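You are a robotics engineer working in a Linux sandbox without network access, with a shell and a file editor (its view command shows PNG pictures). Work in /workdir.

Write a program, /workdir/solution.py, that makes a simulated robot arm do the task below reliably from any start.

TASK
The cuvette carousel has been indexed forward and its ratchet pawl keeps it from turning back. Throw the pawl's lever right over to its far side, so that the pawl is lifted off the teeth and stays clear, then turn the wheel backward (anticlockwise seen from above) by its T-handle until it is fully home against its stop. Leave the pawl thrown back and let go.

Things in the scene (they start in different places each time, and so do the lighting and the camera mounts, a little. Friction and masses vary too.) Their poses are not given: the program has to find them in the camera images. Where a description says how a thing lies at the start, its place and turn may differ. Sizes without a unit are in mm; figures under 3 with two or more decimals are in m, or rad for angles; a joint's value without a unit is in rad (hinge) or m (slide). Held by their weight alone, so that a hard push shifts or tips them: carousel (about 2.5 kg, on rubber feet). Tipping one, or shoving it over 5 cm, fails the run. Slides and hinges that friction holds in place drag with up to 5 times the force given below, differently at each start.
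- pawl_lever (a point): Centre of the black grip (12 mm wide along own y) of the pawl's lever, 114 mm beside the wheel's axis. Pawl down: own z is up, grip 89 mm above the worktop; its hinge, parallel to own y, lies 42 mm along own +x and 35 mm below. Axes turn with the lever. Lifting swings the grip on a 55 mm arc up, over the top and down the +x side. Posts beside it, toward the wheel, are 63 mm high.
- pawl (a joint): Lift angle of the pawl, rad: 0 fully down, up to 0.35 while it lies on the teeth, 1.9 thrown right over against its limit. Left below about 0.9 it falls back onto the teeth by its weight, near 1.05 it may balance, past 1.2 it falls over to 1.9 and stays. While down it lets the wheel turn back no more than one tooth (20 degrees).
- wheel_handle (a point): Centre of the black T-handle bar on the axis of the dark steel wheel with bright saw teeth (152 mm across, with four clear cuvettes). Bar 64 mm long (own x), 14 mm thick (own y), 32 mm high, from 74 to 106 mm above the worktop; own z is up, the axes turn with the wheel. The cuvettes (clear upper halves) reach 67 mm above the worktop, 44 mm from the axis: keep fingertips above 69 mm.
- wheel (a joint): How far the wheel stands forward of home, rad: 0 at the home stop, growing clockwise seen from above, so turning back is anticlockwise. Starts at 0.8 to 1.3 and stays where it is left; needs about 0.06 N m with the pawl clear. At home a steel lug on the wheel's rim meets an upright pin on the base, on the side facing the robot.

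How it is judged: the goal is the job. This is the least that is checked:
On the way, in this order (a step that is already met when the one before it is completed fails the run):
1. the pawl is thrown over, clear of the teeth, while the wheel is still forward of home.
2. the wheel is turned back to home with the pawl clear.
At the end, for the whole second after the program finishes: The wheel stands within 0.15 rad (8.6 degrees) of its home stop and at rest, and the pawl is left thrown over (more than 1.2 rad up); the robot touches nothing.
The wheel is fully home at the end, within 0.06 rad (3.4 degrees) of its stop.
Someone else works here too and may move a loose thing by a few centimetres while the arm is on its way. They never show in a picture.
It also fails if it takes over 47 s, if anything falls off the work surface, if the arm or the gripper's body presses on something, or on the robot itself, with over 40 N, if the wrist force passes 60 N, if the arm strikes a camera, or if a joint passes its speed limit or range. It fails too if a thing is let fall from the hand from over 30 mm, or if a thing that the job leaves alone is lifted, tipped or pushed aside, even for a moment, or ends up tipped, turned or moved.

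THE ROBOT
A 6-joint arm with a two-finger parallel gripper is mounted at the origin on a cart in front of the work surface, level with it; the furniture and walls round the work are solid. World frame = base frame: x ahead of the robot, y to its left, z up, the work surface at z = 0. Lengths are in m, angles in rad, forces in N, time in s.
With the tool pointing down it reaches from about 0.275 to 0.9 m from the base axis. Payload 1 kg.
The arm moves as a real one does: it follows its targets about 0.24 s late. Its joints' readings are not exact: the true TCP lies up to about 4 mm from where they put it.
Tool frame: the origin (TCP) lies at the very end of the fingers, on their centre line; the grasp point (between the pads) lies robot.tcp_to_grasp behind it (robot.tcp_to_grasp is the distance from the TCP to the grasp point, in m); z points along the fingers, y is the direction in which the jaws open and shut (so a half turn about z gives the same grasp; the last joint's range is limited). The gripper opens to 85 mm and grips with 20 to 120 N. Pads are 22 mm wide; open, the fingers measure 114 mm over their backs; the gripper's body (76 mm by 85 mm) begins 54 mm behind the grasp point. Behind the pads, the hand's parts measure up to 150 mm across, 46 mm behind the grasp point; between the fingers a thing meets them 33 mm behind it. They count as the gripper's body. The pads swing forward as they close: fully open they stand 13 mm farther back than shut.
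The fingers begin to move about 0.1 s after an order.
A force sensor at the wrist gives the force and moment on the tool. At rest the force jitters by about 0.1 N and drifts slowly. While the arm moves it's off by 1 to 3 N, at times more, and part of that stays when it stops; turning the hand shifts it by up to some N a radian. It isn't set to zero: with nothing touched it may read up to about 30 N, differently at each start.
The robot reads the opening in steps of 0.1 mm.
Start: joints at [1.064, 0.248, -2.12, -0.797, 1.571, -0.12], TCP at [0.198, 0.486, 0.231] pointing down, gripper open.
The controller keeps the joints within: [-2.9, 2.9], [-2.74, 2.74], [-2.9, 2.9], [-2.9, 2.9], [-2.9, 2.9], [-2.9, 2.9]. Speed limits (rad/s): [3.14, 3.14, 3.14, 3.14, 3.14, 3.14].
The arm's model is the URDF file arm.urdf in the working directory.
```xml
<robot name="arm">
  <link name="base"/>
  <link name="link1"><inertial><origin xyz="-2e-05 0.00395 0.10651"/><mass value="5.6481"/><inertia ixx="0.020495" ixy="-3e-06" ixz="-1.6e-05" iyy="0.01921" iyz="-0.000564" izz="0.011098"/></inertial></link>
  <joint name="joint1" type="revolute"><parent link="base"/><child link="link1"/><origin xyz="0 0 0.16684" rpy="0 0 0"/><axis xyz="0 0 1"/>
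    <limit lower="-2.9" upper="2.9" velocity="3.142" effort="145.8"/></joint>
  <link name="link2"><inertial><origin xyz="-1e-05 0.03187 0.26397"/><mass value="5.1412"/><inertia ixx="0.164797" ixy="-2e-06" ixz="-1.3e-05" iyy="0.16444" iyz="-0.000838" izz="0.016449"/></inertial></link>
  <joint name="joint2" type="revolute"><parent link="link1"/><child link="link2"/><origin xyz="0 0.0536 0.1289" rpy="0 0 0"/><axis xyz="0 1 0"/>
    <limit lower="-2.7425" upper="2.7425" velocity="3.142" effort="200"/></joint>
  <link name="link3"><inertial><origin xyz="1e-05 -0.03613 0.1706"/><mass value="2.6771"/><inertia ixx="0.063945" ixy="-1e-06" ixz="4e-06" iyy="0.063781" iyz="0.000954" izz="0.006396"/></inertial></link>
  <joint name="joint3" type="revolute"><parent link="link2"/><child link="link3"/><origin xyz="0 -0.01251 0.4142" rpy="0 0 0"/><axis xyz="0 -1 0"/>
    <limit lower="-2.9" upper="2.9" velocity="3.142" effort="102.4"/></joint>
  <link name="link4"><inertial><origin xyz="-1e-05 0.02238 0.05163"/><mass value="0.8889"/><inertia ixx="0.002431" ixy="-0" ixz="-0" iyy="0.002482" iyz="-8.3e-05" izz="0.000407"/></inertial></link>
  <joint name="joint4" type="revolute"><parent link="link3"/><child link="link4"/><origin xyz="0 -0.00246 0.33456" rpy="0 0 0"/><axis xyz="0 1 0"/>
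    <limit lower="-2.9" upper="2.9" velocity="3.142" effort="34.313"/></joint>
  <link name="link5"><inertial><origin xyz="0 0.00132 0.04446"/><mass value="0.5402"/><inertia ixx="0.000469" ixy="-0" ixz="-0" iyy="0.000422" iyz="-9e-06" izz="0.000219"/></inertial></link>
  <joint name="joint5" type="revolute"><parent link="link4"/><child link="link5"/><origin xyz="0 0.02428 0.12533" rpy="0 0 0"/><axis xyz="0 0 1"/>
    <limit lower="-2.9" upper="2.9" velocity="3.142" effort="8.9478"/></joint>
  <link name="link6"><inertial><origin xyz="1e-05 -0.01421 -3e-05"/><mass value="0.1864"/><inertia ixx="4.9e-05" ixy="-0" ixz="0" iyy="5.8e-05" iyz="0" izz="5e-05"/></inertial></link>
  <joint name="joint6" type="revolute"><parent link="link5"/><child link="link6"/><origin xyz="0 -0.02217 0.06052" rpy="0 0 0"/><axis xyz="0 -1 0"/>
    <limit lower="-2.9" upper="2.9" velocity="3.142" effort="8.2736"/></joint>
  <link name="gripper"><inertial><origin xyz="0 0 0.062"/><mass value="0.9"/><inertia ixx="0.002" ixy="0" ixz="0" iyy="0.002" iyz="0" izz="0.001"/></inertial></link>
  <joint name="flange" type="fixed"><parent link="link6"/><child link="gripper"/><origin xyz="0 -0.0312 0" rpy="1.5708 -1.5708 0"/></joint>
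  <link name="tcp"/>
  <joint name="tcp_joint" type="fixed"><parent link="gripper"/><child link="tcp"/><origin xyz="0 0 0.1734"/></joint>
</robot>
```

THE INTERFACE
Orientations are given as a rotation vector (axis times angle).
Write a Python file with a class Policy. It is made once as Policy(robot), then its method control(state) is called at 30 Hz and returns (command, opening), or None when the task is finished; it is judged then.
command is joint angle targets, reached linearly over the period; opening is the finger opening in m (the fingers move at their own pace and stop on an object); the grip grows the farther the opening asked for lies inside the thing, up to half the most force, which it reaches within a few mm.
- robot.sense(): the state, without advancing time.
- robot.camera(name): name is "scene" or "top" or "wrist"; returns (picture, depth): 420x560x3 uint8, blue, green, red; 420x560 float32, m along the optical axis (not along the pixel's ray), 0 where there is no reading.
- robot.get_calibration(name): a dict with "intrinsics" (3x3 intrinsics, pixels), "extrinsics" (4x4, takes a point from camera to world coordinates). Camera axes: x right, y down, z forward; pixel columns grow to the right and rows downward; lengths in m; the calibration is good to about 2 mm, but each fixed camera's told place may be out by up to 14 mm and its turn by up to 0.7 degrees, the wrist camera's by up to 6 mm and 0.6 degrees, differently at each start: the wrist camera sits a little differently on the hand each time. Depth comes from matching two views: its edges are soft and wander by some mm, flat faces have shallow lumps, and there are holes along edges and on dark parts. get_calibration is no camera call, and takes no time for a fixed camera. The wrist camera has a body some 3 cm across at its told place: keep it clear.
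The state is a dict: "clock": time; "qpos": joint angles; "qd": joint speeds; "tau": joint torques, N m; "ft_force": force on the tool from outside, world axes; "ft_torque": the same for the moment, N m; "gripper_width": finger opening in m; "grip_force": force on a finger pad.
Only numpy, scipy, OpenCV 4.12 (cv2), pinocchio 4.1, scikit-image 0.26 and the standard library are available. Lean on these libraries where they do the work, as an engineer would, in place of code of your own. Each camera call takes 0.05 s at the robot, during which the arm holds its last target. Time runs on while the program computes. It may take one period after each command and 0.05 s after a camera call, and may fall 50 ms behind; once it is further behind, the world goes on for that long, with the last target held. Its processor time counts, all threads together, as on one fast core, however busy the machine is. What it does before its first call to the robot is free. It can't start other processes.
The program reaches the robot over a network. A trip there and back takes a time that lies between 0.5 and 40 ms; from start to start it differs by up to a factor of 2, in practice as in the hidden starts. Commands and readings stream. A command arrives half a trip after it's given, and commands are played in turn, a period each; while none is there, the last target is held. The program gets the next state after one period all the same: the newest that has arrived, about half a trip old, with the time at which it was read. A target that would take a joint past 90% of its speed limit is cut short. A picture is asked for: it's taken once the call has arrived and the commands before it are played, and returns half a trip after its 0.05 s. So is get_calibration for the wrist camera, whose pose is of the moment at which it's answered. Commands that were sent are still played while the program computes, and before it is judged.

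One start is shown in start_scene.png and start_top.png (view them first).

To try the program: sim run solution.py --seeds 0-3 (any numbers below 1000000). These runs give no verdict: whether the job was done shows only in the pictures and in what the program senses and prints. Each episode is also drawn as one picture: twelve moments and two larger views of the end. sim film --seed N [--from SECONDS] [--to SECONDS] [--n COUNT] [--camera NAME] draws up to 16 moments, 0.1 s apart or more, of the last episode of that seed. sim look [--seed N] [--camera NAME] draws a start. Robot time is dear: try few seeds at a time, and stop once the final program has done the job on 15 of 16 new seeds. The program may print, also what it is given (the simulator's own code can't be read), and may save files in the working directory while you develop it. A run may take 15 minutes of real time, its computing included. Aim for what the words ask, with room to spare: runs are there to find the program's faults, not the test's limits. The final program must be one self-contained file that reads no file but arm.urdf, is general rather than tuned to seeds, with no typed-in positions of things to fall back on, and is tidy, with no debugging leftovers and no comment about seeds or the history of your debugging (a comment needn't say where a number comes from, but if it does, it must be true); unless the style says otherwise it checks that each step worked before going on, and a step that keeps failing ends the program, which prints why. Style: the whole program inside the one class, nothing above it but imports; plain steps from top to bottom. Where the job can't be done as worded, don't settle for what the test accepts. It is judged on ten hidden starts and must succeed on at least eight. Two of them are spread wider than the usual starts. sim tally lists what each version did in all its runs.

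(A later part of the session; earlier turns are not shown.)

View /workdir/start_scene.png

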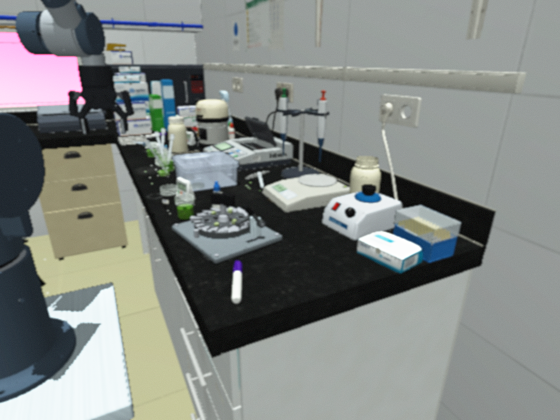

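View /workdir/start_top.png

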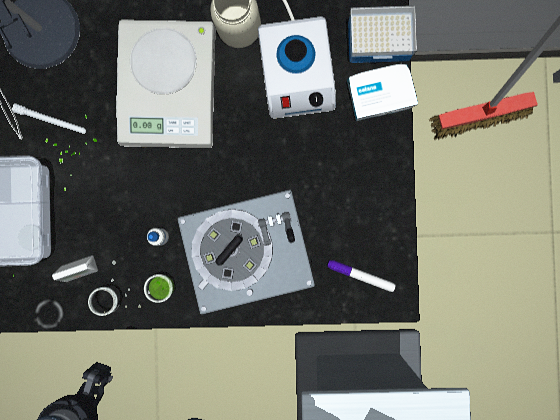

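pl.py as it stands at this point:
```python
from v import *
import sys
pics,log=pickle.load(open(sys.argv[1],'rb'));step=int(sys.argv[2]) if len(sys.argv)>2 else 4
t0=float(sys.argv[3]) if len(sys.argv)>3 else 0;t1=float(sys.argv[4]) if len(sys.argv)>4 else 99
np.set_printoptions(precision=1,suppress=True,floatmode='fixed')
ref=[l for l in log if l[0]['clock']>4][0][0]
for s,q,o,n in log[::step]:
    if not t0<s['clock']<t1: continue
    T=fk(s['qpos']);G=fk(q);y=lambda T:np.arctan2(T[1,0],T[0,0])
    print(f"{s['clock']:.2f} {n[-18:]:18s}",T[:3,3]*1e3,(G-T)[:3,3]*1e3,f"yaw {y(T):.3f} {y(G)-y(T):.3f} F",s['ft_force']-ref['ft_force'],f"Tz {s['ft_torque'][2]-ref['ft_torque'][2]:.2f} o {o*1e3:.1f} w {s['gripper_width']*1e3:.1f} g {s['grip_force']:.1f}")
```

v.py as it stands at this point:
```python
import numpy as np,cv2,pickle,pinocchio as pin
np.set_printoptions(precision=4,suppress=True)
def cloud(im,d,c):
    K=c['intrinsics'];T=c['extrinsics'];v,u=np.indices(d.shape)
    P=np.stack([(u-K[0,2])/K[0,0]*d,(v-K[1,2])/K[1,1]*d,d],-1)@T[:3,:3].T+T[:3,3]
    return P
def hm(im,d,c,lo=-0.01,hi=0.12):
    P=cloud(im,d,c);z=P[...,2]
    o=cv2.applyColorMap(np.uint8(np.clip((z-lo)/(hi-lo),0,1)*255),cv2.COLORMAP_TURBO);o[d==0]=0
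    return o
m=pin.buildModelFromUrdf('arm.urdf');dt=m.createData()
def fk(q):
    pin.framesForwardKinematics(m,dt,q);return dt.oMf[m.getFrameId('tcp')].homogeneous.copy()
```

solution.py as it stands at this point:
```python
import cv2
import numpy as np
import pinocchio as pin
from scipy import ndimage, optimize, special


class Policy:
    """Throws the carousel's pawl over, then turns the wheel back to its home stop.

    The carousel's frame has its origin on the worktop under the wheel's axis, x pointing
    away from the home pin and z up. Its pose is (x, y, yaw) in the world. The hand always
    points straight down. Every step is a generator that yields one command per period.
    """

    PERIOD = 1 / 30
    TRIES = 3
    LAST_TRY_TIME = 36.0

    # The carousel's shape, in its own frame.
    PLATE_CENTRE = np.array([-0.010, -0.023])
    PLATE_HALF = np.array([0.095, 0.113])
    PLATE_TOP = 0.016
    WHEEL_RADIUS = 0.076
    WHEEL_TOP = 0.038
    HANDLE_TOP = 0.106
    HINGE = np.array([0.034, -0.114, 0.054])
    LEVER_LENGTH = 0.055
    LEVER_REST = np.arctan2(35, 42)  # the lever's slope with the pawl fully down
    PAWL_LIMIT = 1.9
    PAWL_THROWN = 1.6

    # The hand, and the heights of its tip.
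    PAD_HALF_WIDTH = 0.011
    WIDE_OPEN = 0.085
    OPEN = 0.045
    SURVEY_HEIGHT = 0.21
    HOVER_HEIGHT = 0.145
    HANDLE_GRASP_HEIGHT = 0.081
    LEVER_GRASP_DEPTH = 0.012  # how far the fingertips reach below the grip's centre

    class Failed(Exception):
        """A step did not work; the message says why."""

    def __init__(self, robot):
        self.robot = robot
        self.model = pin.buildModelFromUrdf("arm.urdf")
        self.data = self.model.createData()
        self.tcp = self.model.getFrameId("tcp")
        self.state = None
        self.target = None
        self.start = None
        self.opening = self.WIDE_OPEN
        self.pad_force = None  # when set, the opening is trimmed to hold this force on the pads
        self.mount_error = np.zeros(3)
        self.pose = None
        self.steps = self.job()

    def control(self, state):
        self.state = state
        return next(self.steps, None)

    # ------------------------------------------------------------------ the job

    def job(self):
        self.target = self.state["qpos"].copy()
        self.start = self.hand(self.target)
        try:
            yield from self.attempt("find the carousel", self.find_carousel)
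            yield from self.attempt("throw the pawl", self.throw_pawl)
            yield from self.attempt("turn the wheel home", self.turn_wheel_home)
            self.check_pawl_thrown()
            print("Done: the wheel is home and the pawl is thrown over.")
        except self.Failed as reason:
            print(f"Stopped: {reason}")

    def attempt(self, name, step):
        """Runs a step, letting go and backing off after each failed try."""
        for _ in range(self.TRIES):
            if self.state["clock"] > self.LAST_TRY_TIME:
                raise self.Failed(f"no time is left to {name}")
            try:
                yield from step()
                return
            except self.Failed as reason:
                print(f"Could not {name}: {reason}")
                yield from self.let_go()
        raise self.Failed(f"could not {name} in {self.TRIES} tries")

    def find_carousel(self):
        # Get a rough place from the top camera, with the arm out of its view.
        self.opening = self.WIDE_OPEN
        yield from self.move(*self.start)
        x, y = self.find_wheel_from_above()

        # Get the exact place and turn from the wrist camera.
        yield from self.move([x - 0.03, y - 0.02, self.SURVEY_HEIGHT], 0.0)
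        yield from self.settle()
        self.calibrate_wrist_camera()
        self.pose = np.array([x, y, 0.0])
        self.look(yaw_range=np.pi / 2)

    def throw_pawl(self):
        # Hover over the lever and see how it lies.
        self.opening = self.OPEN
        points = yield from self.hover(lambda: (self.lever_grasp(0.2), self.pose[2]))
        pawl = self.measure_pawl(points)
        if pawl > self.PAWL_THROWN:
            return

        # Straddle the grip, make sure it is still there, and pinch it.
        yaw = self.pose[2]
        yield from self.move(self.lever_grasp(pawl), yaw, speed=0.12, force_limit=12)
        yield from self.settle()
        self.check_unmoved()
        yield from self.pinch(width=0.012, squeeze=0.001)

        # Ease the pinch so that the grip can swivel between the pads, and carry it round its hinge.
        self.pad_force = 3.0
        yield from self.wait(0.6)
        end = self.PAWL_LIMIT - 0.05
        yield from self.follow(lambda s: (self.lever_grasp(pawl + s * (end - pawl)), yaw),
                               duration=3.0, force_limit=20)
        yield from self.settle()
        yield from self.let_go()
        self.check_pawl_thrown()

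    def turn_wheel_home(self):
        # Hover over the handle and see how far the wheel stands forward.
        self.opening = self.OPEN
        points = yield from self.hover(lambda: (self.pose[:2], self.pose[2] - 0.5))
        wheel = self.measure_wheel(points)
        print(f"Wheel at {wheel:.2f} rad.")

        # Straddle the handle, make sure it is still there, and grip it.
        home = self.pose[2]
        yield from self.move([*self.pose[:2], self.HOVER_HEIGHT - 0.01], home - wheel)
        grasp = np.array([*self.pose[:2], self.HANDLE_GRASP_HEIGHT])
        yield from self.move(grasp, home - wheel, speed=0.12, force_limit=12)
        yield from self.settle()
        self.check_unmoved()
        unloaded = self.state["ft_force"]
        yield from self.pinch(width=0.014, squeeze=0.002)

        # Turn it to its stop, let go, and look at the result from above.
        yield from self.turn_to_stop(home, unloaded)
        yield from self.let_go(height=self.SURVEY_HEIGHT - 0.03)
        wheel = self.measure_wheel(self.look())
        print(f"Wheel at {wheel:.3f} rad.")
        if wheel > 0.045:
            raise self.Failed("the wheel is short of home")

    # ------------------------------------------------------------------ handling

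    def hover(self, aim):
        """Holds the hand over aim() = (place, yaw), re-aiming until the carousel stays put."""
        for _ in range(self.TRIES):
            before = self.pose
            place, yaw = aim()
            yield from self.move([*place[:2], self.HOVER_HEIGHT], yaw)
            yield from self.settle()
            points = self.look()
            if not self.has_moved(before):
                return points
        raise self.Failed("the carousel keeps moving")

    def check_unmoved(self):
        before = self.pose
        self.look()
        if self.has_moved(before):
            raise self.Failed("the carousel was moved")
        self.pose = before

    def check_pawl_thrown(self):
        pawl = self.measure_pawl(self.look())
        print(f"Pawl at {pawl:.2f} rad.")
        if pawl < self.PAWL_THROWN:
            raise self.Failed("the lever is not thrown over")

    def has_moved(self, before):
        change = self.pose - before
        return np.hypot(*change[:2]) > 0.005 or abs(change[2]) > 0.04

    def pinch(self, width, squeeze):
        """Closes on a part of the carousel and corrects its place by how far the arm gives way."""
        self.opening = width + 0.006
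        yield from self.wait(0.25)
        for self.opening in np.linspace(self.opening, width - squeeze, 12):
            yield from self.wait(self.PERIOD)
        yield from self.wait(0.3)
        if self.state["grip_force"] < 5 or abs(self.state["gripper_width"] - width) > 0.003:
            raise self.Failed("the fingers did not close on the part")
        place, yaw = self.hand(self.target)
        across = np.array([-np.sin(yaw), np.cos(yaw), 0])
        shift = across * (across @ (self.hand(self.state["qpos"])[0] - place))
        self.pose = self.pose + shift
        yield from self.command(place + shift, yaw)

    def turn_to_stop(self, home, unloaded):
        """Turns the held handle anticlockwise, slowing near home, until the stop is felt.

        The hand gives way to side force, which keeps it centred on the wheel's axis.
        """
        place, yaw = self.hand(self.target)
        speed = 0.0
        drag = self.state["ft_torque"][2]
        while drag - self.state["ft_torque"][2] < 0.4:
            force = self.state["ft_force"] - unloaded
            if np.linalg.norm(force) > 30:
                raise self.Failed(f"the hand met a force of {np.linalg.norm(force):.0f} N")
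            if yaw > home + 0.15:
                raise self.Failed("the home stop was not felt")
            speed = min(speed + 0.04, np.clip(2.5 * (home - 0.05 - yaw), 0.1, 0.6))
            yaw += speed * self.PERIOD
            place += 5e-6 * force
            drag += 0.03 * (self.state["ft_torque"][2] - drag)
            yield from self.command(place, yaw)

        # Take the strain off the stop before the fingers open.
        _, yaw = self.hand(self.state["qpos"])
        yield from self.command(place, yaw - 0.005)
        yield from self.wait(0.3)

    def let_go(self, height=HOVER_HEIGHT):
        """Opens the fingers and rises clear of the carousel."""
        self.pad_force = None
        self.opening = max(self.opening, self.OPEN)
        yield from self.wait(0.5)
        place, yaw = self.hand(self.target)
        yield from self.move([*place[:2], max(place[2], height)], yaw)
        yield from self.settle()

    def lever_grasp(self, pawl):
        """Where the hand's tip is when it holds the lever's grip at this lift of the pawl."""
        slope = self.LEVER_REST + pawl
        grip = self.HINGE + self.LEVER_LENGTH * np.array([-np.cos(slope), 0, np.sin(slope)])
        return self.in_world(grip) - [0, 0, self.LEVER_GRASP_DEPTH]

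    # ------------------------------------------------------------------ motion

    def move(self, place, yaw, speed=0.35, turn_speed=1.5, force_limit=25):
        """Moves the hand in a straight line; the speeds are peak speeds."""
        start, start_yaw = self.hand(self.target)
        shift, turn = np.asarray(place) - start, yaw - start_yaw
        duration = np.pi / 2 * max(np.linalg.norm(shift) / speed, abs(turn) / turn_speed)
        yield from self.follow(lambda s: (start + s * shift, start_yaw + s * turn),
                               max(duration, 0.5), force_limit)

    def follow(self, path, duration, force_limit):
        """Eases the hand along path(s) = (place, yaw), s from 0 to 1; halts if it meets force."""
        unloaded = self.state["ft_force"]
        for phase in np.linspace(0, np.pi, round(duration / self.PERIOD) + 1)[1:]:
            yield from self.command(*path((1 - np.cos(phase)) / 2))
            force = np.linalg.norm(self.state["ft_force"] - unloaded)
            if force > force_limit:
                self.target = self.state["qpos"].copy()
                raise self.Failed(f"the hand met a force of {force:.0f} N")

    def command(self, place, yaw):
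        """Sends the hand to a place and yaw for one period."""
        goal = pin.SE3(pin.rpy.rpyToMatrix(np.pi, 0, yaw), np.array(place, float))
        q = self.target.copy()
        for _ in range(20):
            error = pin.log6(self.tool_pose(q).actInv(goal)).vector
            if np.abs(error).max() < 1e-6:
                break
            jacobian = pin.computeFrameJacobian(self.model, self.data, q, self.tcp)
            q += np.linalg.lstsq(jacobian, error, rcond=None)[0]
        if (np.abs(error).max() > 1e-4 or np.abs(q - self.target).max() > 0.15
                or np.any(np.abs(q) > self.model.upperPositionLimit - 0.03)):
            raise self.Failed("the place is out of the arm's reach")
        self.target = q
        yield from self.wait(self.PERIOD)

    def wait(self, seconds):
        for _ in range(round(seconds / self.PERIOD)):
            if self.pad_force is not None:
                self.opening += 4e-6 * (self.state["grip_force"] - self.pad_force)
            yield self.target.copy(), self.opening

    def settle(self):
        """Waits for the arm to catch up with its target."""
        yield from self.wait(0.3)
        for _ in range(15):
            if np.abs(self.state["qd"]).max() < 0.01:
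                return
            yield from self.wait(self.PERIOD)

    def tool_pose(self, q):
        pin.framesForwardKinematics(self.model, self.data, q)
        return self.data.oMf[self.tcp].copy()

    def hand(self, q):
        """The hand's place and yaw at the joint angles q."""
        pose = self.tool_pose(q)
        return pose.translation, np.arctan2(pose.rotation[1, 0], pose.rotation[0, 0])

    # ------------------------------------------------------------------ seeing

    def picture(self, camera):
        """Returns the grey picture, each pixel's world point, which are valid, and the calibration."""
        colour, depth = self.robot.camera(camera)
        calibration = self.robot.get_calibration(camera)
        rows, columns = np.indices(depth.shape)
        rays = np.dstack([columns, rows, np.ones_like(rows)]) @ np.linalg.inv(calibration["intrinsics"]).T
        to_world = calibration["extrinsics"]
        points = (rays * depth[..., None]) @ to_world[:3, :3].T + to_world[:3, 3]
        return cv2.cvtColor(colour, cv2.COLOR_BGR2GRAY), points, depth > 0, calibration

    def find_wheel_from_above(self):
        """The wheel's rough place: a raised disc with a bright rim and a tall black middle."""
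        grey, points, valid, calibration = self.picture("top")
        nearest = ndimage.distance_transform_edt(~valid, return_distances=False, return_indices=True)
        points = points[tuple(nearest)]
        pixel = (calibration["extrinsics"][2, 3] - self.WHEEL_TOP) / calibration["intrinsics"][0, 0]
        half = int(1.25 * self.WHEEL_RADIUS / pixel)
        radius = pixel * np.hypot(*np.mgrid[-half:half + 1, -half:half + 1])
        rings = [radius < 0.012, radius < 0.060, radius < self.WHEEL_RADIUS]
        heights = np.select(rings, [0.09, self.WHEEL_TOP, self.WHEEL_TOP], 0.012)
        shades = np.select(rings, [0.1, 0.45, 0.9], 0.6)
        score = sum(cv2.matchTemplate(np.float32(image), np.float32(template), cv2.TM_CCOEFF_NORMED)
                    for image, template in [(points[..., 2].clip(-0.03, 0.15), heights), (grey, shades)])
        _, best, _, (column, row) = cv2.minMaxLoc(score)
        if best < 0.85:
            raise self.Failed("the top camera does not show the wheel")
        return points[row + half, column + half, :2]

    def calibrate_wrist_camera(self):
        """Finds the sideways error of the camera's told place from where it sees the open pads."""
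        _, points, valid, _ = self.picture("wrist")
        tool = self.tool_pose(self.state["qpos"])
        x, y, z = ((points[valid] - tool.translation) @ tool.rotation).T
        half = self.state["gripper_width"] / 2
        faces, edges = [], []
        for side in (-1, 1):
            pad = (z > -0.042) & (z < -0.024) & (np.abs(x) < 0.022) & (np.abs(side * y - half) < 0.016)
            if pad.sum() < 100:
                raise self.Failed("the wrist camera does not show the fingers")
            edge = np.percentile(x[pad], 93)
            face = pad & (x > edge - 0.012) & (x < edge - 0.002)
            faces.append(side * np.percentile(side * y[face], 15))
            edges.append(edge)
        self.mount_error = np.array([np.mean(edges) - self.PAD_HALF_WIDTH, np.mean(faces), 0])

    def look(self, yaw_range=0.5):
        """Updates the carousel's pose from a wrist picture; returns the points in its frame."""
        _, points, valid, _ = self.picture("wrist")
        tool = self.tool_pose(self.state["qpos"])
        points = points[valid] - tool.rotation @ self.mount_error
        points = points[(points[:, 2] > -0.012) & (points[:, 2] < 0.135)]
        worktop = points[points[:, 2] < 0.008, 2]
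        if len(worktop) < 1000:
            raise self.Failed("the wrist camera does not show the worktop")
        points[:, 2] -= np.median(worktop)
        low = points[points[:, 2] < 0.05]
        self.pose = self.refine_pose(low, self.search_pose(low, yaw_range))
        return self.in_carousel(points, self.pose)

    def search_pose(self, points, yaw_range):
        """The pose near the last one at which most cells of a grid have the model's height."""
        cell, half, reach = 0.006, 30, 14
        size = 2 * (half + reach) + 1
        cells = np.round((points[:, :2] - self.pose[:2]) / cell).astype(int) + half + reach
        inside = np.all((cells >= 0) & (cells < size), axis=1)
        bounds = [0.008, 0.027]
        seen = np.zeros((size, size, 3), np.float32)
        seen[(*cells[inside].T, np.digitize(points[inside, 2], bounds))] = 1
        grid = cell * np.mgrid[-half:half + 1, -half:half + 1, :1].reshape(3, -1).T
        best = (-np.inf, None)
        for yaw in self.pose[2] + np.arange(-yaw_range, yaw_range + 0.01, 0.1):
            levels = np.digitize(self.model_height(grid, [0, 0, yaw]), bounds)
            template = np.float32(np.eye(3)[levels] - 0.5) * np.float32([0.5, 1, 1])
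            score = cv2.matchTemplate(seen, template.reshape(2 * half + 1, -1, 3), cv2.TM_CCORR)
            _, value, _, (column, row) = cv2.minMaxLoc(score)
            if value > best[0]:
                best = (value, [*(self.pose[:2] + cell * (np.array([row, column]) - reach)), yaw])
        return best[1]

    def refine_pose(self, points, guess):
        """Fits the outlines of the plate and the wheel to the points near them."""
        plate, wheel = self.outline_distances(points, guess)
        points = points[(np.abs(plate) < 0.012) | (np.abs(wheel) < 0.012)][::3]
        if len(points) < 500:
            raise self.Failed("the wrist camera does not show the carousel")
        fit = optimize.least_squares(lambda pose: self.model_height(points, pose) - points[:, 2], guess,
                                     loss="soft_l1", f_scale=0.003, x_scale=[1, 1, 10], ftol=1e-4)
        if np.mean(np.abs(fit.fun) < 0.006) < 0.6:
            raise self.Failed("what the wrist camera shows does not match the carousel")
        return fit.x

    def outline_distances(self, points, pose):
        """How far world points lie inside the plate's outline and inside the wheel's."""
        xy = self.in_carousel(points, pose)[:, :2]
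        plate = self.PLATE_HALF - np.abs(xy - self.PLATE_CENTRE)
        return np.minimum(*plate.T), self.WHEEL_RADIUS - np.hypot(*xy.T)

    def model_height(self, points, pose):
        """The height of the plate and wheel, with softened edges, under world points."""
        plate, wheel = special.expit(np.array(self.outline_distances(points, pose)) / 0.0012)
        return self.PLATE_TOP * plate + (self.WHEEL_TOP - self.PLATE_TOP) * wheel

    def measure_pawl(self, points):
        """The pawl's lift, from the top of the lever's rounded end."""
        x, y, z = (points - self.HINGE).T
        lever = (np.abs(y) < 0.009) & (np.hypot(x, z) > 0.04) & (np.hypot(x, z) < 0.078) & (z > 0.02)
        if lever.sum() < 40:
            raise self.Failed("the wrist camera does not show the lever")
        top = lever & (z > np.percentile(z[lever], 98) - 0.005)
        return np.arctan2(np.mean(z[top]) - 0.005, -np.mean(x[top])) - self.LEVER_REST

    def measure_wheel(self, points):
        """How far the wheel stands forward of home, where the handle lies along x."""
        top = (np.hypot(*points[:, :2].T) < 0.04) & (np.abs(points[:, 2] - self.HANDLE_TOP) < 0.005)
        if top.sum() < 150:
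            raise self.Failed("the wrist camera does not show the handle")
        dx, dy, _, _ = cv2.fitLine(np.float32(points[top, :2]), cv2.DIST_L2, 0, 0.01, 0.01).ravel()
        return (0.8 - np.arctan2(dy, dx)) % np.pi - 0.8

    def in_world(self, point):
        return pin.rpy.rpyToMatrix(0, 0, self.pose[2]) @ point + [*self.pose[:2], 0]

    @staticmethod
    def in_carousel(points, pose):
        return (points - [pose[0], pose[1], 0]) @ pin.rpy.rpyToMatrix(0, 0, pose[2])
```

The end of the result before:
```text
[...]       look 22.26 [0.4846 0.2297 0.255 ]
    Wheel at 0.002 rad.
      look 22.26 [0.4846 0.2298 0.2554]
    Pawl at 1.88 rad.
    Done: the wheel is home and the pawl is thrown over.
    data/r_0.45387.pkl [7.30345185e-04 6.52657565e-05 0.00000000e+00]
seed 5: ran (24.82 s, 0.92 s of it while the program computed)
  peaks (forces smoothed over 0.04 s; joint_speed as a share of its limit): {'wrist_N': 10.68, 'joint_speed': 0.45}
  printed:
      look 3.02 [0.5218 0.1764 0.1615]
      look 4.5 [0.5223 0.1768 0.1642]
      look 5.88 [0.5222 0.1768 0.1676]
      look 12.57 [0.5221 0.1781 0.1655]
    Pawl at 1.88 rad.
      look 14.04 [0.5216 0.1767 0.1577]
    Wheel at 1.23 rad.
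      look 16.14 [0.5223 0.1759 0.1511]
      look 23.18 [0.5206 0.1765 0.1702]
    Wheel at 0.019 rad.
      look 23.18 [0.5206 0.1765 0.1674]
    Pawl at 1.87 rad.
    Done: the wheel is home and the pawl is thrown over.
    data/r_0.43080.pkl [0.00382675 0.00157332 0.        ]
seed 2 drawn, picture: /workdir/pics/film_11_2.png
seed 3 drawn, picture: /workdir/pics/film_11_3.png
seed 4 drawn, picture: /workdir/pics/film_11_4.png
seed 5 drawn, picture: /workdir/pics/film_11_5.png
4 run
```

```bash
cd /workdir; python pl.py data/r_0.43080.pkl 3 16.5 22.2; python pl.py data/r_0.44332.pkl 5 6.5 12; python -c "
from v import *
import glob
o=[]
for f in ['0.44332','0.45764','0.45387','0.43080']:
    p,l=pickle.load(open(f'data/r_{f}.pkl','rb'));o.append(p[-1][1][0])
cv2.imwrite('/tmp/a.png',cv2.resize(np.vstack([np.hstack(o[:2]),np.hstack(o[2:])]),None,fx=1.5,fy=1.5))"
```

View /tmp/a.png

```text
16.55 n_wheel_home/pinch [521.6 176.7  81.1] [-0.0 -0.0 -0.1] yaw -1.075 0.000 F [-0.8 -0.1  0.1] Tz -0.96 o 20.0 w 27.9 g 0.0
16.65 n_wheel_home/pinch [521.6 176.7  81.1] [-0.0 -0.0 -0.1] yaw -1.075 -0.000 F [-0.7  0.0  0.1] Tz -0.96 o 18.5 w 20.0 g 0.0
16.75 n_wheel_home/pinch [521.6 176.7  81.0] [-0.0 -0.0 -0.0] yaw -1.075 0.000 F [-0.8 -0.0  0.1] Tz -0.96 o 16.4 w 19.4 g 0.0
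16.85 n_wheel_home/pinch [521.6 176.7  81.0] [-0.0  0.0 -0.0] yaw -1.075 0.000 F [-0.7 -0.1  0.1] Tz -0.96 o 14.2 w 17.3 g 0.0
16.95 n_wheel_home/pinch [521.6 176.7  81.0] [-0.0  0.0 -0.0] yaw -1.075 0.000 F [-0.8 -0.1  0.1] Tz -0.95 o 12.0 w 15.1 g 0.0
17.05 n_wheel_home/pinch [521.3 176.5  81.0] [ 0.2  0.2 -0.0] yaw -1.075 -0.000 F [-3.2 -1.0  3.1] Tz -0.92 o 12.0 w 13.4 g 31.7
17.15 n_wheel_home/pinch [521.4 176.5  81.1] [ 0.2  0.2 -0.1] yaw -1.075 -0.000 F [-3.8 -1.2  4.3] Tz -0.92 o 12.0 w 13.1 g 50.9
17.25 n_wheel_home/pinch [521.4 176.5  81.1] [ 0.2  0.2 -0.1] yaw -1.075 -0.000 F [-4.0 -1.1  4.7] Tz -0.92 o 12.0 w 13.1 g 50.9
17.35 _home/turn_to_stop [521.4 176.5  81.1] [-0.1  0.0 -0.1] yaw -1.075 0.004 F [-4.1 -1.1  4.5] Tz -0.93 o 12.0 w 13.1 g 50.9
17.45 _home/turn_to_stop [521.3 176.5  81.1] [-0.1  0.0  0.0] yaw -1.075 0.020 F [-3.8 -1.0  4.4] Tz -0.92 o 12.0 w 13.1 g 50.9
17.55 _home/turn_to_stop [521.3 176.5  81.1] [-0.1  0.0  0.1] yaw -1.073 0.046 F [-3.4 -0.9  4.2] Tz -1.05 o 12.0 w 13.1 g 50.8
17.65 _home/turn_to_stop [521.3 176.5  81.1] [-0.2  0.0  0.1] yaw -1.060 0.073 F [-3.6 -0.8  3.7] Tz -1.03 o 12.0 w 13.1 g 50.8
17.75 _home/turn_to_stop [521.3 176.5  81.1] [-0.2  0.0  0.2] yaw -1.039 0.103 F [-2.8 -0.5  3.2] Tz -1.02 o 12.0 w 13.1 g 50.8
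17.85 _home/turn_to_stop [521.3 176.5  81.1] [-0.2  0.0  0.2] yaw -1.006 0.131 F [-3.3 -1.1  3.7] Tz -0.99 o 12.0 w 13.1 g 50.8
17.95 _home/turn_to_stop [521.3 176.5  81.1] [-0.2  0.0  0.3] yaw -0.963 0.148 F [-2.8 -1.0  4.0] Tz -0.96 o 12.0 w 13.1 g 50.8
18.05 _home/turn_to_stop [521.2 176.5  81.1] [-0.2  0.0  0.4] yaw -0.911 0.156 F [-2.9 -0.1  5.0] Tz -0.93 o 12.0 w 13.1 g 50.9
18.15 _home/turn_to_stop [521.2 176.4  81.1] [-0.2  0.1  0.4] yaw -0.855 0.160 F [-3.7 -0.6  5.2] Tz -0.89 o 12.0 w 13.1 g 50.9
18.25 _home/turn_to_stop [521.2 176.4  81.1] [-0.2  0.1  0.5] yaw -0.797 0.162 F [-3.7 -0.3  4.8] Tz -0.83 o 12.0 w 13.1 g 51.0
18.35 _home/turn_to_stop [521.2 176.4  81.1] [-0.2  0.1  0.6] yaw -0.738 0.163 F [-3.8  0.1  5.6] Tz -0.79 o 12.0 w 13.1 g 51.0
18.45 _home/turn_to_stop [521.1 176.3  81.1] [-0.2  0.1  0.7] yaw -0.678 0.163 F [-3.5 -0.8  5.6] Tz -0.75 o 12.0 w 13.1 g 51.1
18.55 _home/turn_to_stop [521.1 176.3  81.1] [-0.3  0.1  0.7] yaw -0.618 0.163 F [-3.2 -0.4  5.3] Tz -0.69 o 12.0 w 13.1 g 51.1
18.65 _home/turn_to_stop [521.1 176.3  81.1] [-0.3  0.2  0.8] yaw -0.559 0.163 F [-4.0 -0.6  5.8] Tz -0.64 o 12.0 w 13.1 g 51.1
18.75 _home/turn_to_stop [521.1 176.2  81.1] [-0.3  0.2  0.9] yaw -0.499 0.163 F [-3.6 -0.7  6.1] Tz -0.59 o 12.0 w 13.1 g 51.2
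18.85 _home/turn_to_stop [521.1 176.2  81.1] [-0.3  0.2  1.0] yaw -0.439 0.163 F [-3.9 -0.3  6.4] Tz -0.55 o 12.0 w 13.1 g 51.2
18.95 _home/turn_to_stop [521.0 176.2  81.1] [-0.4  0.3  1.1] yaw -0.379 0.163 F [-3.8 -0.2  6.4] Tz -0.49 o 12.0 w 13.1 g 51.2
19.05 _home/turn_to_stop [521.0 176.1  81.1] [-0.4  0.3  1.2] yaw -0.319 0.164 F [-4.2 -0.5  6.5] Tz -0.44 o 12.0 w 13.1 g 51.2
19.15 _home/turn_to_stop [521.0 176.1  81.1] [-0.4  0.3  1.3] yaw -0.259 0.162 F [-4.1 -0.6  6.7] Tz -0.39 o 12.0 w 13.1 g 51.3
19.25 _home/turn_to_stop [521.0 176.0  81.1] [-0.4  0.4  1.4] yaw -0.199 0.149 F [-3.7 -0.9  7.1] Tz -0.34 o 12.0 w 13.1 g 51.3
19.35 _home/turn_to_stop [521.0 176.0  81.1] [-0.5  0.4  1.5] yaw -0.141 0.128 F [-3.5 -0.4  6.8] Tz -0.31 o 12.0 w 13.1 g 51.3
19.45 _home/turn_to_stop [521.0 176.0  81.1] [-0.5  0.4  1.6] yaw -0.090 0.105 F [-3.9 -0.7  7.5] Tz -0.25 o 12.0 w 13.1 g 51.3
19.55 _home/turn_to_stop [521.0 175.9  81.1] [-0.6  0.4  1.7] yaw -0.048 0.084 F [-3.2 -0.6  6.8] Tz -0.23 o 12.0 w 13.1 g 51.3
19.65 _home/turn_to_stop [521.0 175.9  81.1] [-0.6  0.5  1.8] yaw -0.014 0.066 F [-2.4  0.0  4.9] Tz -0.19 o 12.0 w 13.1 g 51.0
19.75 _home/turn_to_stop [520.9 175.9  81.1] [-0.5  0.5  1.8] yaw 0.014 0.051 F [0.0 0.1 1.8] Tz -0.18 o 12.0 w 13.1 g 50.7
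19.85 _home/turn_to_stop [520.9 175.8  81.2] [-0.4  0.5  1.7] yaw 0.035 0.040 F [ 4.0  1.4 -5.0] Tz -0.14 o 12.0 w 13.1 g 50.2
19.95 _home/turn_to_stop [520.7 175.8  81.2] [-0.1  0.6  1.5] yaw 0.052 0.034 F [ 5.5  1.3 -8.7] Tz -0.14 o 12.0 w 13.1 g 50.0
20.05 _home/turn_to_stop [520.6 175.8  81.2] [0.1 0.6 1.4] yaw 0.065 0.030 F [ 5.0  1.5 -8.4] Tz -0.12 o 12.0 w 13.1 g 50.0
20.15 _home/turn_to_stop [520.6 175.8  81.2] [0.2 0.7 1.3] yaw 0.076 0.029 F [ 5.1  1.5 -8.5] Tz -0.12 o 12.0 w 13.1 g 50.0
20.25 _home/turn_to_stop [520.6 175.8  81.2] [0.2 0.7 1.1] yaw 0.087 0.028 F [ 5.1  1.6 -8.3] Tz -0.11 o 12.0 w 13.1 g 50.0
20.35 _home/turn_to_stop [520.6 175.8  81.2] [0.3 0.7 1.0] yaw 0.097 0.028 F [ 5.2  1.3 -8.4] Tz -0.10 o 12.0 w 13.1 g 50.0
20.45 _home/turn_to_stop [520.6 175.8  81.2] [0.4 0.7 0.9] yaw 0.107 0.028 F [ 5.1  1.5 -8.3] Tz -0.10 o 12.0 w 13.1 g 49.9
20.55 _home/turn_to_stop [520.6 175.7  81.2] [0.5 0.8 0.8] yaw 0.117 0.028 F [ 5.1  1.5 -8.3] Tz -0.08 o 12.0 w 13.1 g 49.9
20.65 _home/turn_to_stop [520.6 175.8  81.2] [0.6 0.8 0.6] yaw 0.127 0.028 F [ 5.2  1.1 -8.5] Tz -0.08 o 12.0 w 13.1 g 49.9
20.75 _home/turn_to_stop [520.6 175.7  81.2] [0.7 0.8 0.5] yaw 0.137 0.028 F [ 5.2  1.1 -8.5] Tz -0.07 o 12.0 w 13.1 g 49.9
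20.85 _home/turn_to_stop [520.6 175.7  81.2] [0.8 0.8 0.4] yaw 0.147 0.028 F [ 5.2  1.3 -8.2] Tz -0.06 o 12.0 w 13.1 g 49.9
20.95 _home/turn_to_stop [520.6 175.7  81.2] [0.9 0.9 0.3] yaw 0.158 0.028 F [ 5.2  1.2 -8.1] Tz -0.05 o 12.0 w 13.1 g 50.0
21.05 _home/turn_to_stop [520.6 175.7  81.2] [1.0 0.9 0.1] yaw 0.167 0.029 F [ 5.0  1.4 -8.0] Tz -0.14 o 12.0 w 13.1 g 50.0
21.15 _home/turn_to_stop [520.6 175.7  81.2] [ 1.1  0.9 -0.0] yaw 0.173 0.032 F [ 4.4  1.2 -7.2] Tz -0.46 o 12.0 w 13.1 g 50.3
21.25 _home/turn_to_stop [520.5 175.7  81.2] [ 1.2  0.9 -0.0] yaw 0.181 -0.008 F [ 3.1  1.4 -5.8] Tz -0.78 o 12.0 w 13.1 g 51.1
21.35 _home/turn_to_stop [520.3 175.7  81.2] [ 1.4  0.9 -0.0] yaw 0.187 -0.013 F [ 0.4  1.1 -3.6] Tz -0.83 o 12.0 w 13.1 g 51.7
21.45 _home/turn_to_stop [520.3 175.8  81.1] [1.3 0.9 0.0] yaw 0.183 -0.010 F [-2.9 -0.1 -0.3] Tz -0.70 o 12.0 w 13.1 g 51.6
21.55 _wheel_home/let_go [520.4 175.8  81.1] [1.3 0.9 0.1] yaw 0.179 -0.006 F [-6.5 -1.1  3.2] Tz -0.54 o 45.0 w 13.1 g 51.8
21.65 _wheel_home/let_go [520.4 175.8  81.1] [1.3 0.9 0.1] yaw 0.177 -0.004 F [-7.8 -1.5  4.4] Tz -0.43 o 45.0 w 13.1 g 51.9
21.75 _wheel_home/let_go [522.2 176.7  82.1] [-0.5 -0.1 -0.9] yaw 0.179 -0.006 F [-1.1  1.0  0.8] Tz 0.01 o 45.0 w 25.1 g 0.0
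21.85 _wheel_home/let_go [522.0 176.6  81.7] [-0.4  0.0 -0.5] yaw 0.177 -0.004 F [-1.3  1.1 -0.1] Tz 0.02 o 45.0 w 40.0 g 0.0
21.95 _wheel_home/let_go [522.3 176.6  81.8] [-0.6  0.0 -0.6] yaw 0.175 -0.002 F [-1.0  0.8  0.1] Tz 0.01 o 45.0 w 45.0 g 0.0
22.05 _wheel_home/let_go [522.2 176.6  81.6] [-0.5  0.0  0.7] yaw 0.174 -0.001 F [-0.9  1.0  0.2] Tz 0.01 o 45.0 w 45.0 g 0.0
22.15 _wheel_home/let_go [522.1 176.7  81.4] [-0.4 -0.0 16.1] yaw 0.174 -0.001 F [-1.0  1.4  0.3] Tz 0.01 o 45.0 w 45.0 g 0.0
6.53 throw_pawl/pinch   [492.3   2.7  85.3] [-0.1  0.3 -0.1] yaw -0.311 0.001 F [-0.9 -0.6  0.3] Tz 0.01 o 18.0 w 45.0 g 0.0
6.69 throw_pawl/pinch   [492.3   2.9  85.2] [-0.0  0.1 -0.1] yaw -0.310 0.000 F [-1.0 -0.5  0.3] Tz 0.02 o 18.0 w 23.0 g 0.0
6.86 throw_pawl/pinch   [492.3   2.9  85.2] [-0.0  0.0 -0.0] yaw -0.310 -0.000 F [-0.9 -0.5  0.5] Tz 0.02 o 14.8 w 17.5 g 0.0
7.03 throw_pawl/pinch   [492.3   3.0  85.2] [-0.0 -0.0 -0.0] yaw -0.310 0.000 F [-0.9 -0.4  0.4] Tz 0.02 o 11.6 w 14.3 g 0.0
7.19 throw_pawl/pinch   [492.3   2.8  85.2] [ 0.0  0.2 -0.1] yaw -0.310 0.000 F [-1.6 -0.8  1.5] Tz 0.02 o 11.0 w 11.6 g 22.5
7.36 throw_pawl/pinch   [492.2   2.8  85.2] [ 0.0  0.2 -0.1] yaw -0.310 0.000 F [-2.0 -0.7  1.8] Tz 0.01 o 11.0 w 11.6 g 23.3
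7.53 throw_pawl/wait    [492.3   2.8  85.2] [-0.0  0.0 -0.1] yaw -0.310 0.000 F [-1.9 -0.7  1.9] Tz 0.01 o 11.3 w 11.6 g 23.3
7.69 throw_pawl/wait    [492.2   2.8  85.2] [-0.0  0.0 -0.1] yaw -0.310 0.000 F [-2.1 -0.7  1.9] Tz 0.01 o 11.7 w 11.6 g 23.1
7.86 throw_pawl/wait    [492.2   2.8  85.2] [-0.0  0.0 -0.0] yaw -0.310 0.000 F [-1.6 -0.8  1.1] Tz 0.00 o 12.0 w 11.8 g 8.3
8.03 throw_pawl/follow  [492.2   2.8  85.2] [-0.0  0.0  0.0] yaw -0.310 0.000 F [-1.2 -0.8  0.7] Tz 0.01 o 12.0 w 12.0 g 1.4
8.19 throw_pawl/follow  [492.2   2.8  85.2] [ 0.7 -0.2  0.6] yaw -0.310 0.000 F [-1.1 -0.7  0.6] Tz 0.01 o 11.9 w 12.0 g 1.1
8.36 throw_pawl/follow  [492.2   2.8  85.2] [ 2.5 -0.8  1.9] yaw -0.310 0.000 F [-1.4 -0.9  0.7] Tz 0.00 o 11.9 w 12.0 g 2.0
8.53 throw_pawl/follow  [492.3   2.8  85.1] [ 5.3 -1.7  4.0] yaw -0.310 -0.000 F [-4.0 -0.8  5.1] Tz -0.00 o 11.9 w 12.0 g 3.0
8.69 throw_pawl/follow  [494.0   2.3  85.9] [ 7.6 -2.5  5.4] yaw -0.309 -0.001 F [-3.5 -1.9  1.1] Tz -0.01 o 11.9 w 12.0 g 2.9
8.86 throw_pawl/follow  [498.5   0.9  88.9] [ 8.1 -2.7  4.7] yaw -0.309 -0.001 F [-2.4 -2.5 -0.4] Tz -0.01 o 11.9 w 12.0 g 2.8
9.03 throw_pawl/follow  [503.3  -0.6  91.8] [ 9.2 -3.1  3.7] yaw -0.310 -0.001 F [-2.7 -2.3 -0.3] Tz -0.00 o 11.9 w 12.0 g 2.8
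9.19 throw_pawl/follow  [509.1  -2.4  94.3] [10.3 -3.5  2.5] yaw -0.310 -0.000 F [-2.3 -1.6  0.3] Tz 0.00 o 11.9 w 12.0 g 3.0
9.36 throw_pawl/follow  [515.4  -4.4  96.2] [11.2 -3.9  0.8] yaw -0.310 -0.000 F [-1.8 -1.3 -0.1] Tz 0.00 o 11.9 w 12.0 g 2.9
9.53 throw_pawl/follow  [522.7  -6.7  98.1] [11.4 -4.0 -2.0] yaw -0.310 -0.000 F [-2.2 -1.8 -1.5] Tz 0.00 o 11.9 w 11.9 g 3.0
9.69 throw_pawl/follow  [531.0  -9.3  98.3] [10.4 -3.7 -4.2] yaw -0.310 -0.000 F [-1.8 -1.8  2.5] Tz 0.01 o 11.9 w 12.0 g 3.5
9.86 throw_pawl/follow  [538.5 -11.6  96.9] [ 9.4 -3.4 -5.6] yaw -0.310 0.000 F [-1.3 -1.5  4.5] Tz 0.01 o 11.9 w 12.0 g 3.8
10.03 throw_pawl/follow  [545.3 -13.8  94.2] [ 8.4 -3.1 -6.5] yaw -0.310 -0.000 F [-0.8 -1.0  6.2] Tz 0.01 o 11.9 w 12.0 g 4.1
10.19 throw_pawl/follow  [551.4 -15.7  90.9] [ 7.1 -2.7 -6.9] yaw -0.310 0.000 F [-0.2 -1.8  5.5] Tz 0.01 o 11.9 w 12.0 g 4.1
10.36 throw_pawl/follow  [556.6 -17.3  87.1] [ 5.6 -2.3 -6.8] yaw -0.310 -0.000 F [ 1.0 -1.7  5.4] Tz 0.01 o 11.9 w 12.0 g 3.5
10.53 throw_pawl/follow  [560.5 -18.6  83.1] [ 4.4 -2.0 -5.9] yaw -0.310 -0.000 F [ 1.6 -1.1  4.8] Tz 0.01 o 12.0 w 12.0 g 3.0
10.69 throw_pawl/follow  [563.3 -19.5  79.1] [ 3.5 -1.7 -4.4] yaw -0.310 -0.000 F [ 2.6 -0.3  4.9] Tz 0.01 o 11.9 w 12.0 g 2.9
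10.86 throw_pawl/follow  [565.0 -20.0  75.8] [ 2.7 -1.4 -2.5] yaw -0.310 -0.000 F [ 2.5 -0.4  4.9] Tz -0.01 o 11.9 w 12.0 g 3.0
11.03 throw_pawl/settle  [566.3 -20.4  73.6] [ 1.8 -1.1 -0.7] yaw -0.310 -0.000 F [2.2 0.3 4.0] Tz -0.01 o 11.9 w 12.0 g 2.9
11.19 throw_pawl/settle  [566.9 -20.7  72.6] [ 1.1 -0.8  0.3] yaw -0.310 -0.000 F [1.8 0.9 3.3] Tz -0.02 o 11.9 w 12.0 g 2.9
11.36 throw_pawl/let_go  [567.1 -20.8  72.3] [ 0.9 -0.7  0.6] yaw -0.310 -0.000 F [1.1 1.4 2.7] Tz -0.01 o 45.0 w 12.0 g 2.9
11.53 throw_pawl/let_go  [565.9 -22.5  71.1] [2.2 1.0 1.8] yaw -0.311 0.001 F [-1.1 -0.9 -0.4] Tz 0.02 o 45.0 w 24.0 g 0.0
11.69 throw_pawl/let_go  [566.5 -22.4  71.6] [1.5 0.9 1.3] yaw -0.311 0.000 F [-1.2 -0.6  0.1] Tz 0.02 o 45.0 w 44.9 g 0.0
11.86 throw_pawl/let_go  [567.3 -22.1  72.1] [0.7 0.6 4.0] yaw -0.311 0.000 F [-0.8 -0.5  0.5] Tz 0.02 o 45.0 w 45.0 g 0.0
```

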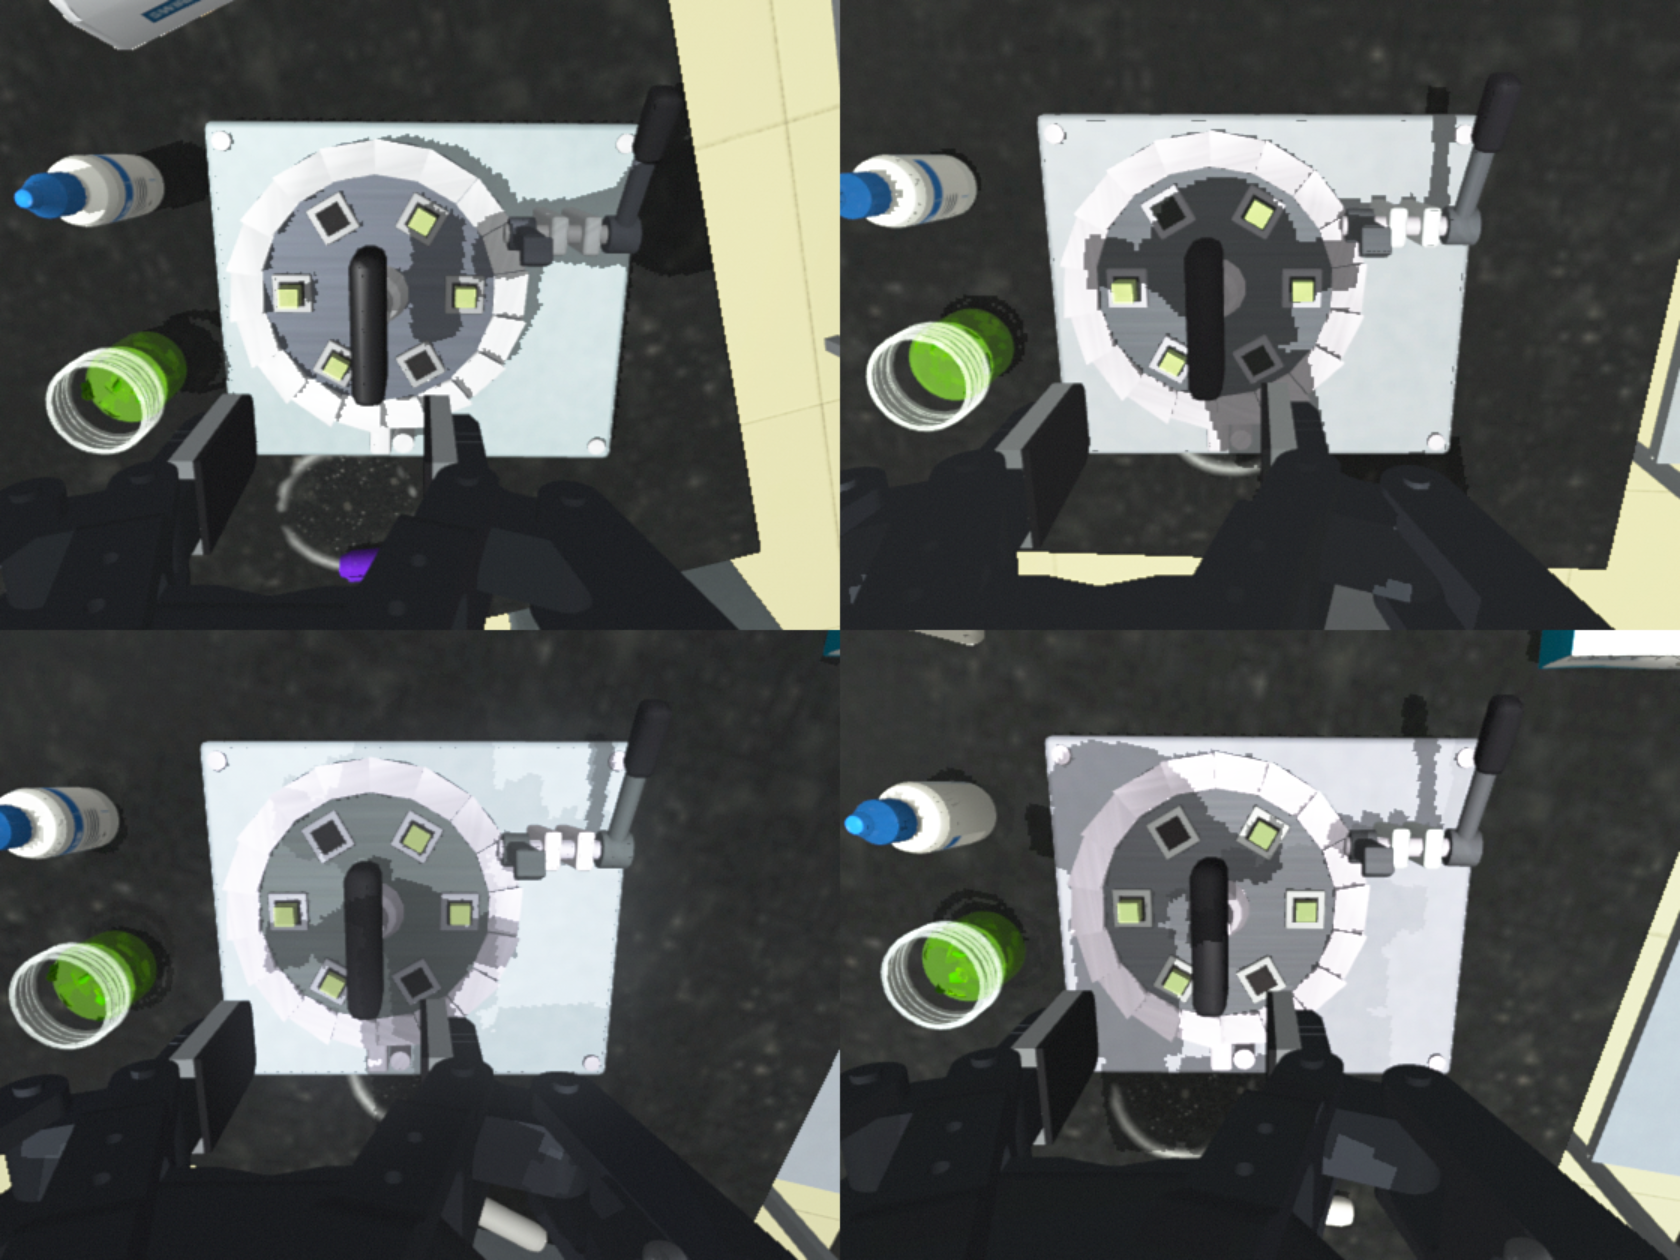

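```bash
cd /workdir; python - <<'E'
s=open('solution.py').read()
a=s.index("    def turn_to_stop");b=s.index("        # Take the strain")
s=s[:a]+'''    def turn_to_stop(self, home, unloaded):
        """Turns the held handle anticlockwise, slowing near home, until the stop is felt.

        The torque reading drifts as the hand turns, so only a quick rise counts as the stop.
        The hand gives way to side force, which keeps it centred on the wheel's axis.
        """
        place, yaw = self.hand(self.target)
        speed = 0.0
        torques = deque([self.state["ft_torque"][2]], maxlen=10)
        while True:
            force = self.state["ft_force"] - unloaded
            rise = torques[0] - torques[-1]
            if rise > 0.4 and yaw > home - 0.1:
                break
            if rise > 0.9 or np.linalg.norm(force) > 30:
                self.target = self.state["qpos"].copy()
                raise self.Failed("the wheel is jammed")
            if yaw > home + 0.15:
                raise self.Failed("the home stop was not felt")
            speed = min(speed + 0.04, np.clip(2.5 * (home - 0.05 - yaw), 0.1, 0.6))
            yaw += speed * self.PERIOD
            place[:2] += 5e-6 * force[:2]
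            yield from self.command(place, yaw)
            torques.append(self.state["ft_torque"][2])

'''+s[b:]
s="from collections import deque\n\n"+s
s=s.replace('''        # Straddle the handle, make sure it is still there, and grip it.
        home = self.pose[2]
''','''        # Choose the hand's yaw at home: half a turn round if the last joint would run out of range.
        home = self.pose[2]
        if self.target[0] - (home - wheel) > 2.75:
            home += np.pi

        # Straddle the handle, make sure it is still there, and grip it.
''')
s=s.replace('''        yield from self.let_go(height=self.SURVEY_HEIGHT - 0.03)
''','''        yield from self.let_go()
        yield from self.move([*self.pose[:2], self.SURVEY_HEIGHT - 0.03], self.pose[2])
        yield from self.settle()
''').replace("def let_go(self, height=HOVER_HEIGHT)","def let_go(self)").replace("max(place[2], height)","max(place[2], self.HOVER_HEIGHT)")
s=s.replace('''                return points
        raise''','''                return points
            print("The carousel has moved; aiming again.")
        raise''')
open('solution.py','w').write(s)
E
# exercise the half-turned grasp by forcing it
sed 's/> 2.75:/> 1.0:/' solution.py | cat - devtail.py > devflip.py; sim run devflip.py --seeds 2; sim run solution.py --seeds 100-107
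```

```text
seed 2: ran (30.31 s, 0.82 s of it while the program computed)
  peaks (forces smoothed over 0.04 s; joint_speed as a share of its limit): {'wrist_N': 8.02, 'joint_speed': 0.48}
  printed:
      look 3.2 [ 0.5264  0.1104 -0.311 ]
      look 4.67 [ 0.527   0.1114 -0.3126]
      look 6.08 [ 0.527   0.1118 -0.3103]
      look 12.73 [ 0.5275  0.1119 -0.3103]
    Pawl at 1.89 rad.
      look 14.22 [ 0.5262  0.1117 -0.3143]
    Wheel at 1.11 rad.
      look 18.19 [ 0.5265  0.1107 -0.315 ]
      look 28.69 [ 0.526   0.1112 -0.3153]
    Wheel at -0.000 rad.
      look 28.69 [ 0.5261  0.1112 -0.3129]
    Pawl at 1.87 rad.
    Done: the wheel is home and the pawl is thrown over.
    data/r_0.44332.pkl [-0.00448184  0.00085471  0.        ]
seed 2 drawn, picture: /workdir/pics/film_12_2.png
1 run
seed 100: ran (24.83 s, 0.92 s of it while the program computed)
  peaks (forces smoothed over 0.04 s; joint_speed as a share of its limit): {'wrist_N': 6.3, 'joint_speed': 0.46}
  printed:
    Pawl at 1.88 rad.
    Wheel at 1.09 rad.
    Wheel at 0.024 rad.
    Pawl at 1.86 rad.
    Done: the wheel is home and the pawl is thrown over.
seed 101: ran (25.02 s, 0.97 s of it while the program computed)
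  peaks (forces smoothed over 0.04 s; joint_speed as a share of its limit): {'wrist_N': 8.43, 'joint_speed': 0.45}
  printed:
    Pawl at 1.87 rad.
    Wheel at 0.96 rad.
    Wheel at 0.014 rad.
    Pawl at 1.89 rad.
    Done: the wheel is home and the pawl is thrown over.
seed 102: ran (25.89 s, 1.02 s of it while the program computed)
  peaks (forces smoothed over 0.04 s; joint_speed as a share of its limit): {'wrist_N': 6.69, 'joint_speed': 0.5}
  printed:
    Pawl at 1.89 rad.
    Wheel at 1.14 rad.
    Wheel at -0.006 rad.
    Pawl at 1.86 rad.
    Done: the wheel is home and the pawl is thrown over.
seed 103: ran (25.76 s, 1.09 s of it while the program computed)
  peaks (forces smoothed over 0.04 s; joint_speed as a share of its limit): {'wrist_N': 13.47, 'joint_speed': 0.45}
  printed:
    Pawl at 1.89 rad.
    Wheel at 1.23 rad.
    Wheel at 0.005 rad.
    Pawl at 1.89 rad.
    Done: the wheel is home and the pawl is thrown over.
seed 104: ran (25.59 s, 0.83 s of it while the program computed)
  peaks (forces smoothed over 0.04 s; joint_speed as a share of its limit): {'wrist_N': 5.12, 'joint_speed': 0.45}
  printed:
    Pawl at 1.87 rad.
    Wheel at 1.18 rad.
    Wheel at 0.003 rad.
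    Pawl at 1.86 rad.
    Done: the wheel is home and the pawl is thrown over.
seed 105: ran (24.86 s, 0.9 s of it while the program computed)
  peaks (forces smoothed over 0.04 s; joint_speed as a share of its limit): {'wrist_N': 8.87, 'joint_speed': 0.49}
  printed:
    Pawl at 1.89 rad.
    Wheel at 0.99 rad.
    Wheel at -0.004 rad.
    Pawl at 1.87 rad.
    Done: the wheel is home and the pawl is thrown over.
seed 106: ran (25.84 s, 0.83 s of it while the program computed)
  peaks (forces smoothed over 0.04 s; joint_speed as a share of its limit): {'wrist_N': 12.75, 'joint_speed': 0.46}
  printed:
    Pawl at 1.90 rad.
    Wheel at 1.28 rad.
    Wheel at -0.001 rad.
    Pawl at 1.90 rad.
    Done: the wheel is home and the pawl is thrown over.
seed 107: ran (25.14 s, 0.92 s of it while the program computed)
  peaks (forces smoothed over 0.04 s; joint_speed as a share of its limit): {'wrist_N': 15.58, 'joint_speed': 0.47}
  printed:
    Pawl at 1.88 rad.
    Wheel at 1.03 rad.
    Wheel at -0.004 rad.
    Pawl at 1.87 rad.
    Done: the wheel is home and the pawl is thrown over.
seed 100 drawn, picture: /workdir/pics/film_20_100.png
seed 101 drawn, picture: /workdir/pics/film_20_101.png
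seed 102 drawn, picture: /workdir/pics/film_20_102.png
seed 103 drawn, picture: /workdir/pics/film_20_103.png
seed 104 drawn, picture: /workdir/pics/film_20_104.png
seed 105 drawn, picture: /workdir/pics/film_20_105.png
seed 106 drawn, picture: /workdir/pics/film_20_106.png
seed 107 drawn, picture: /workdir/pics/film_20_107.png
8 run
```

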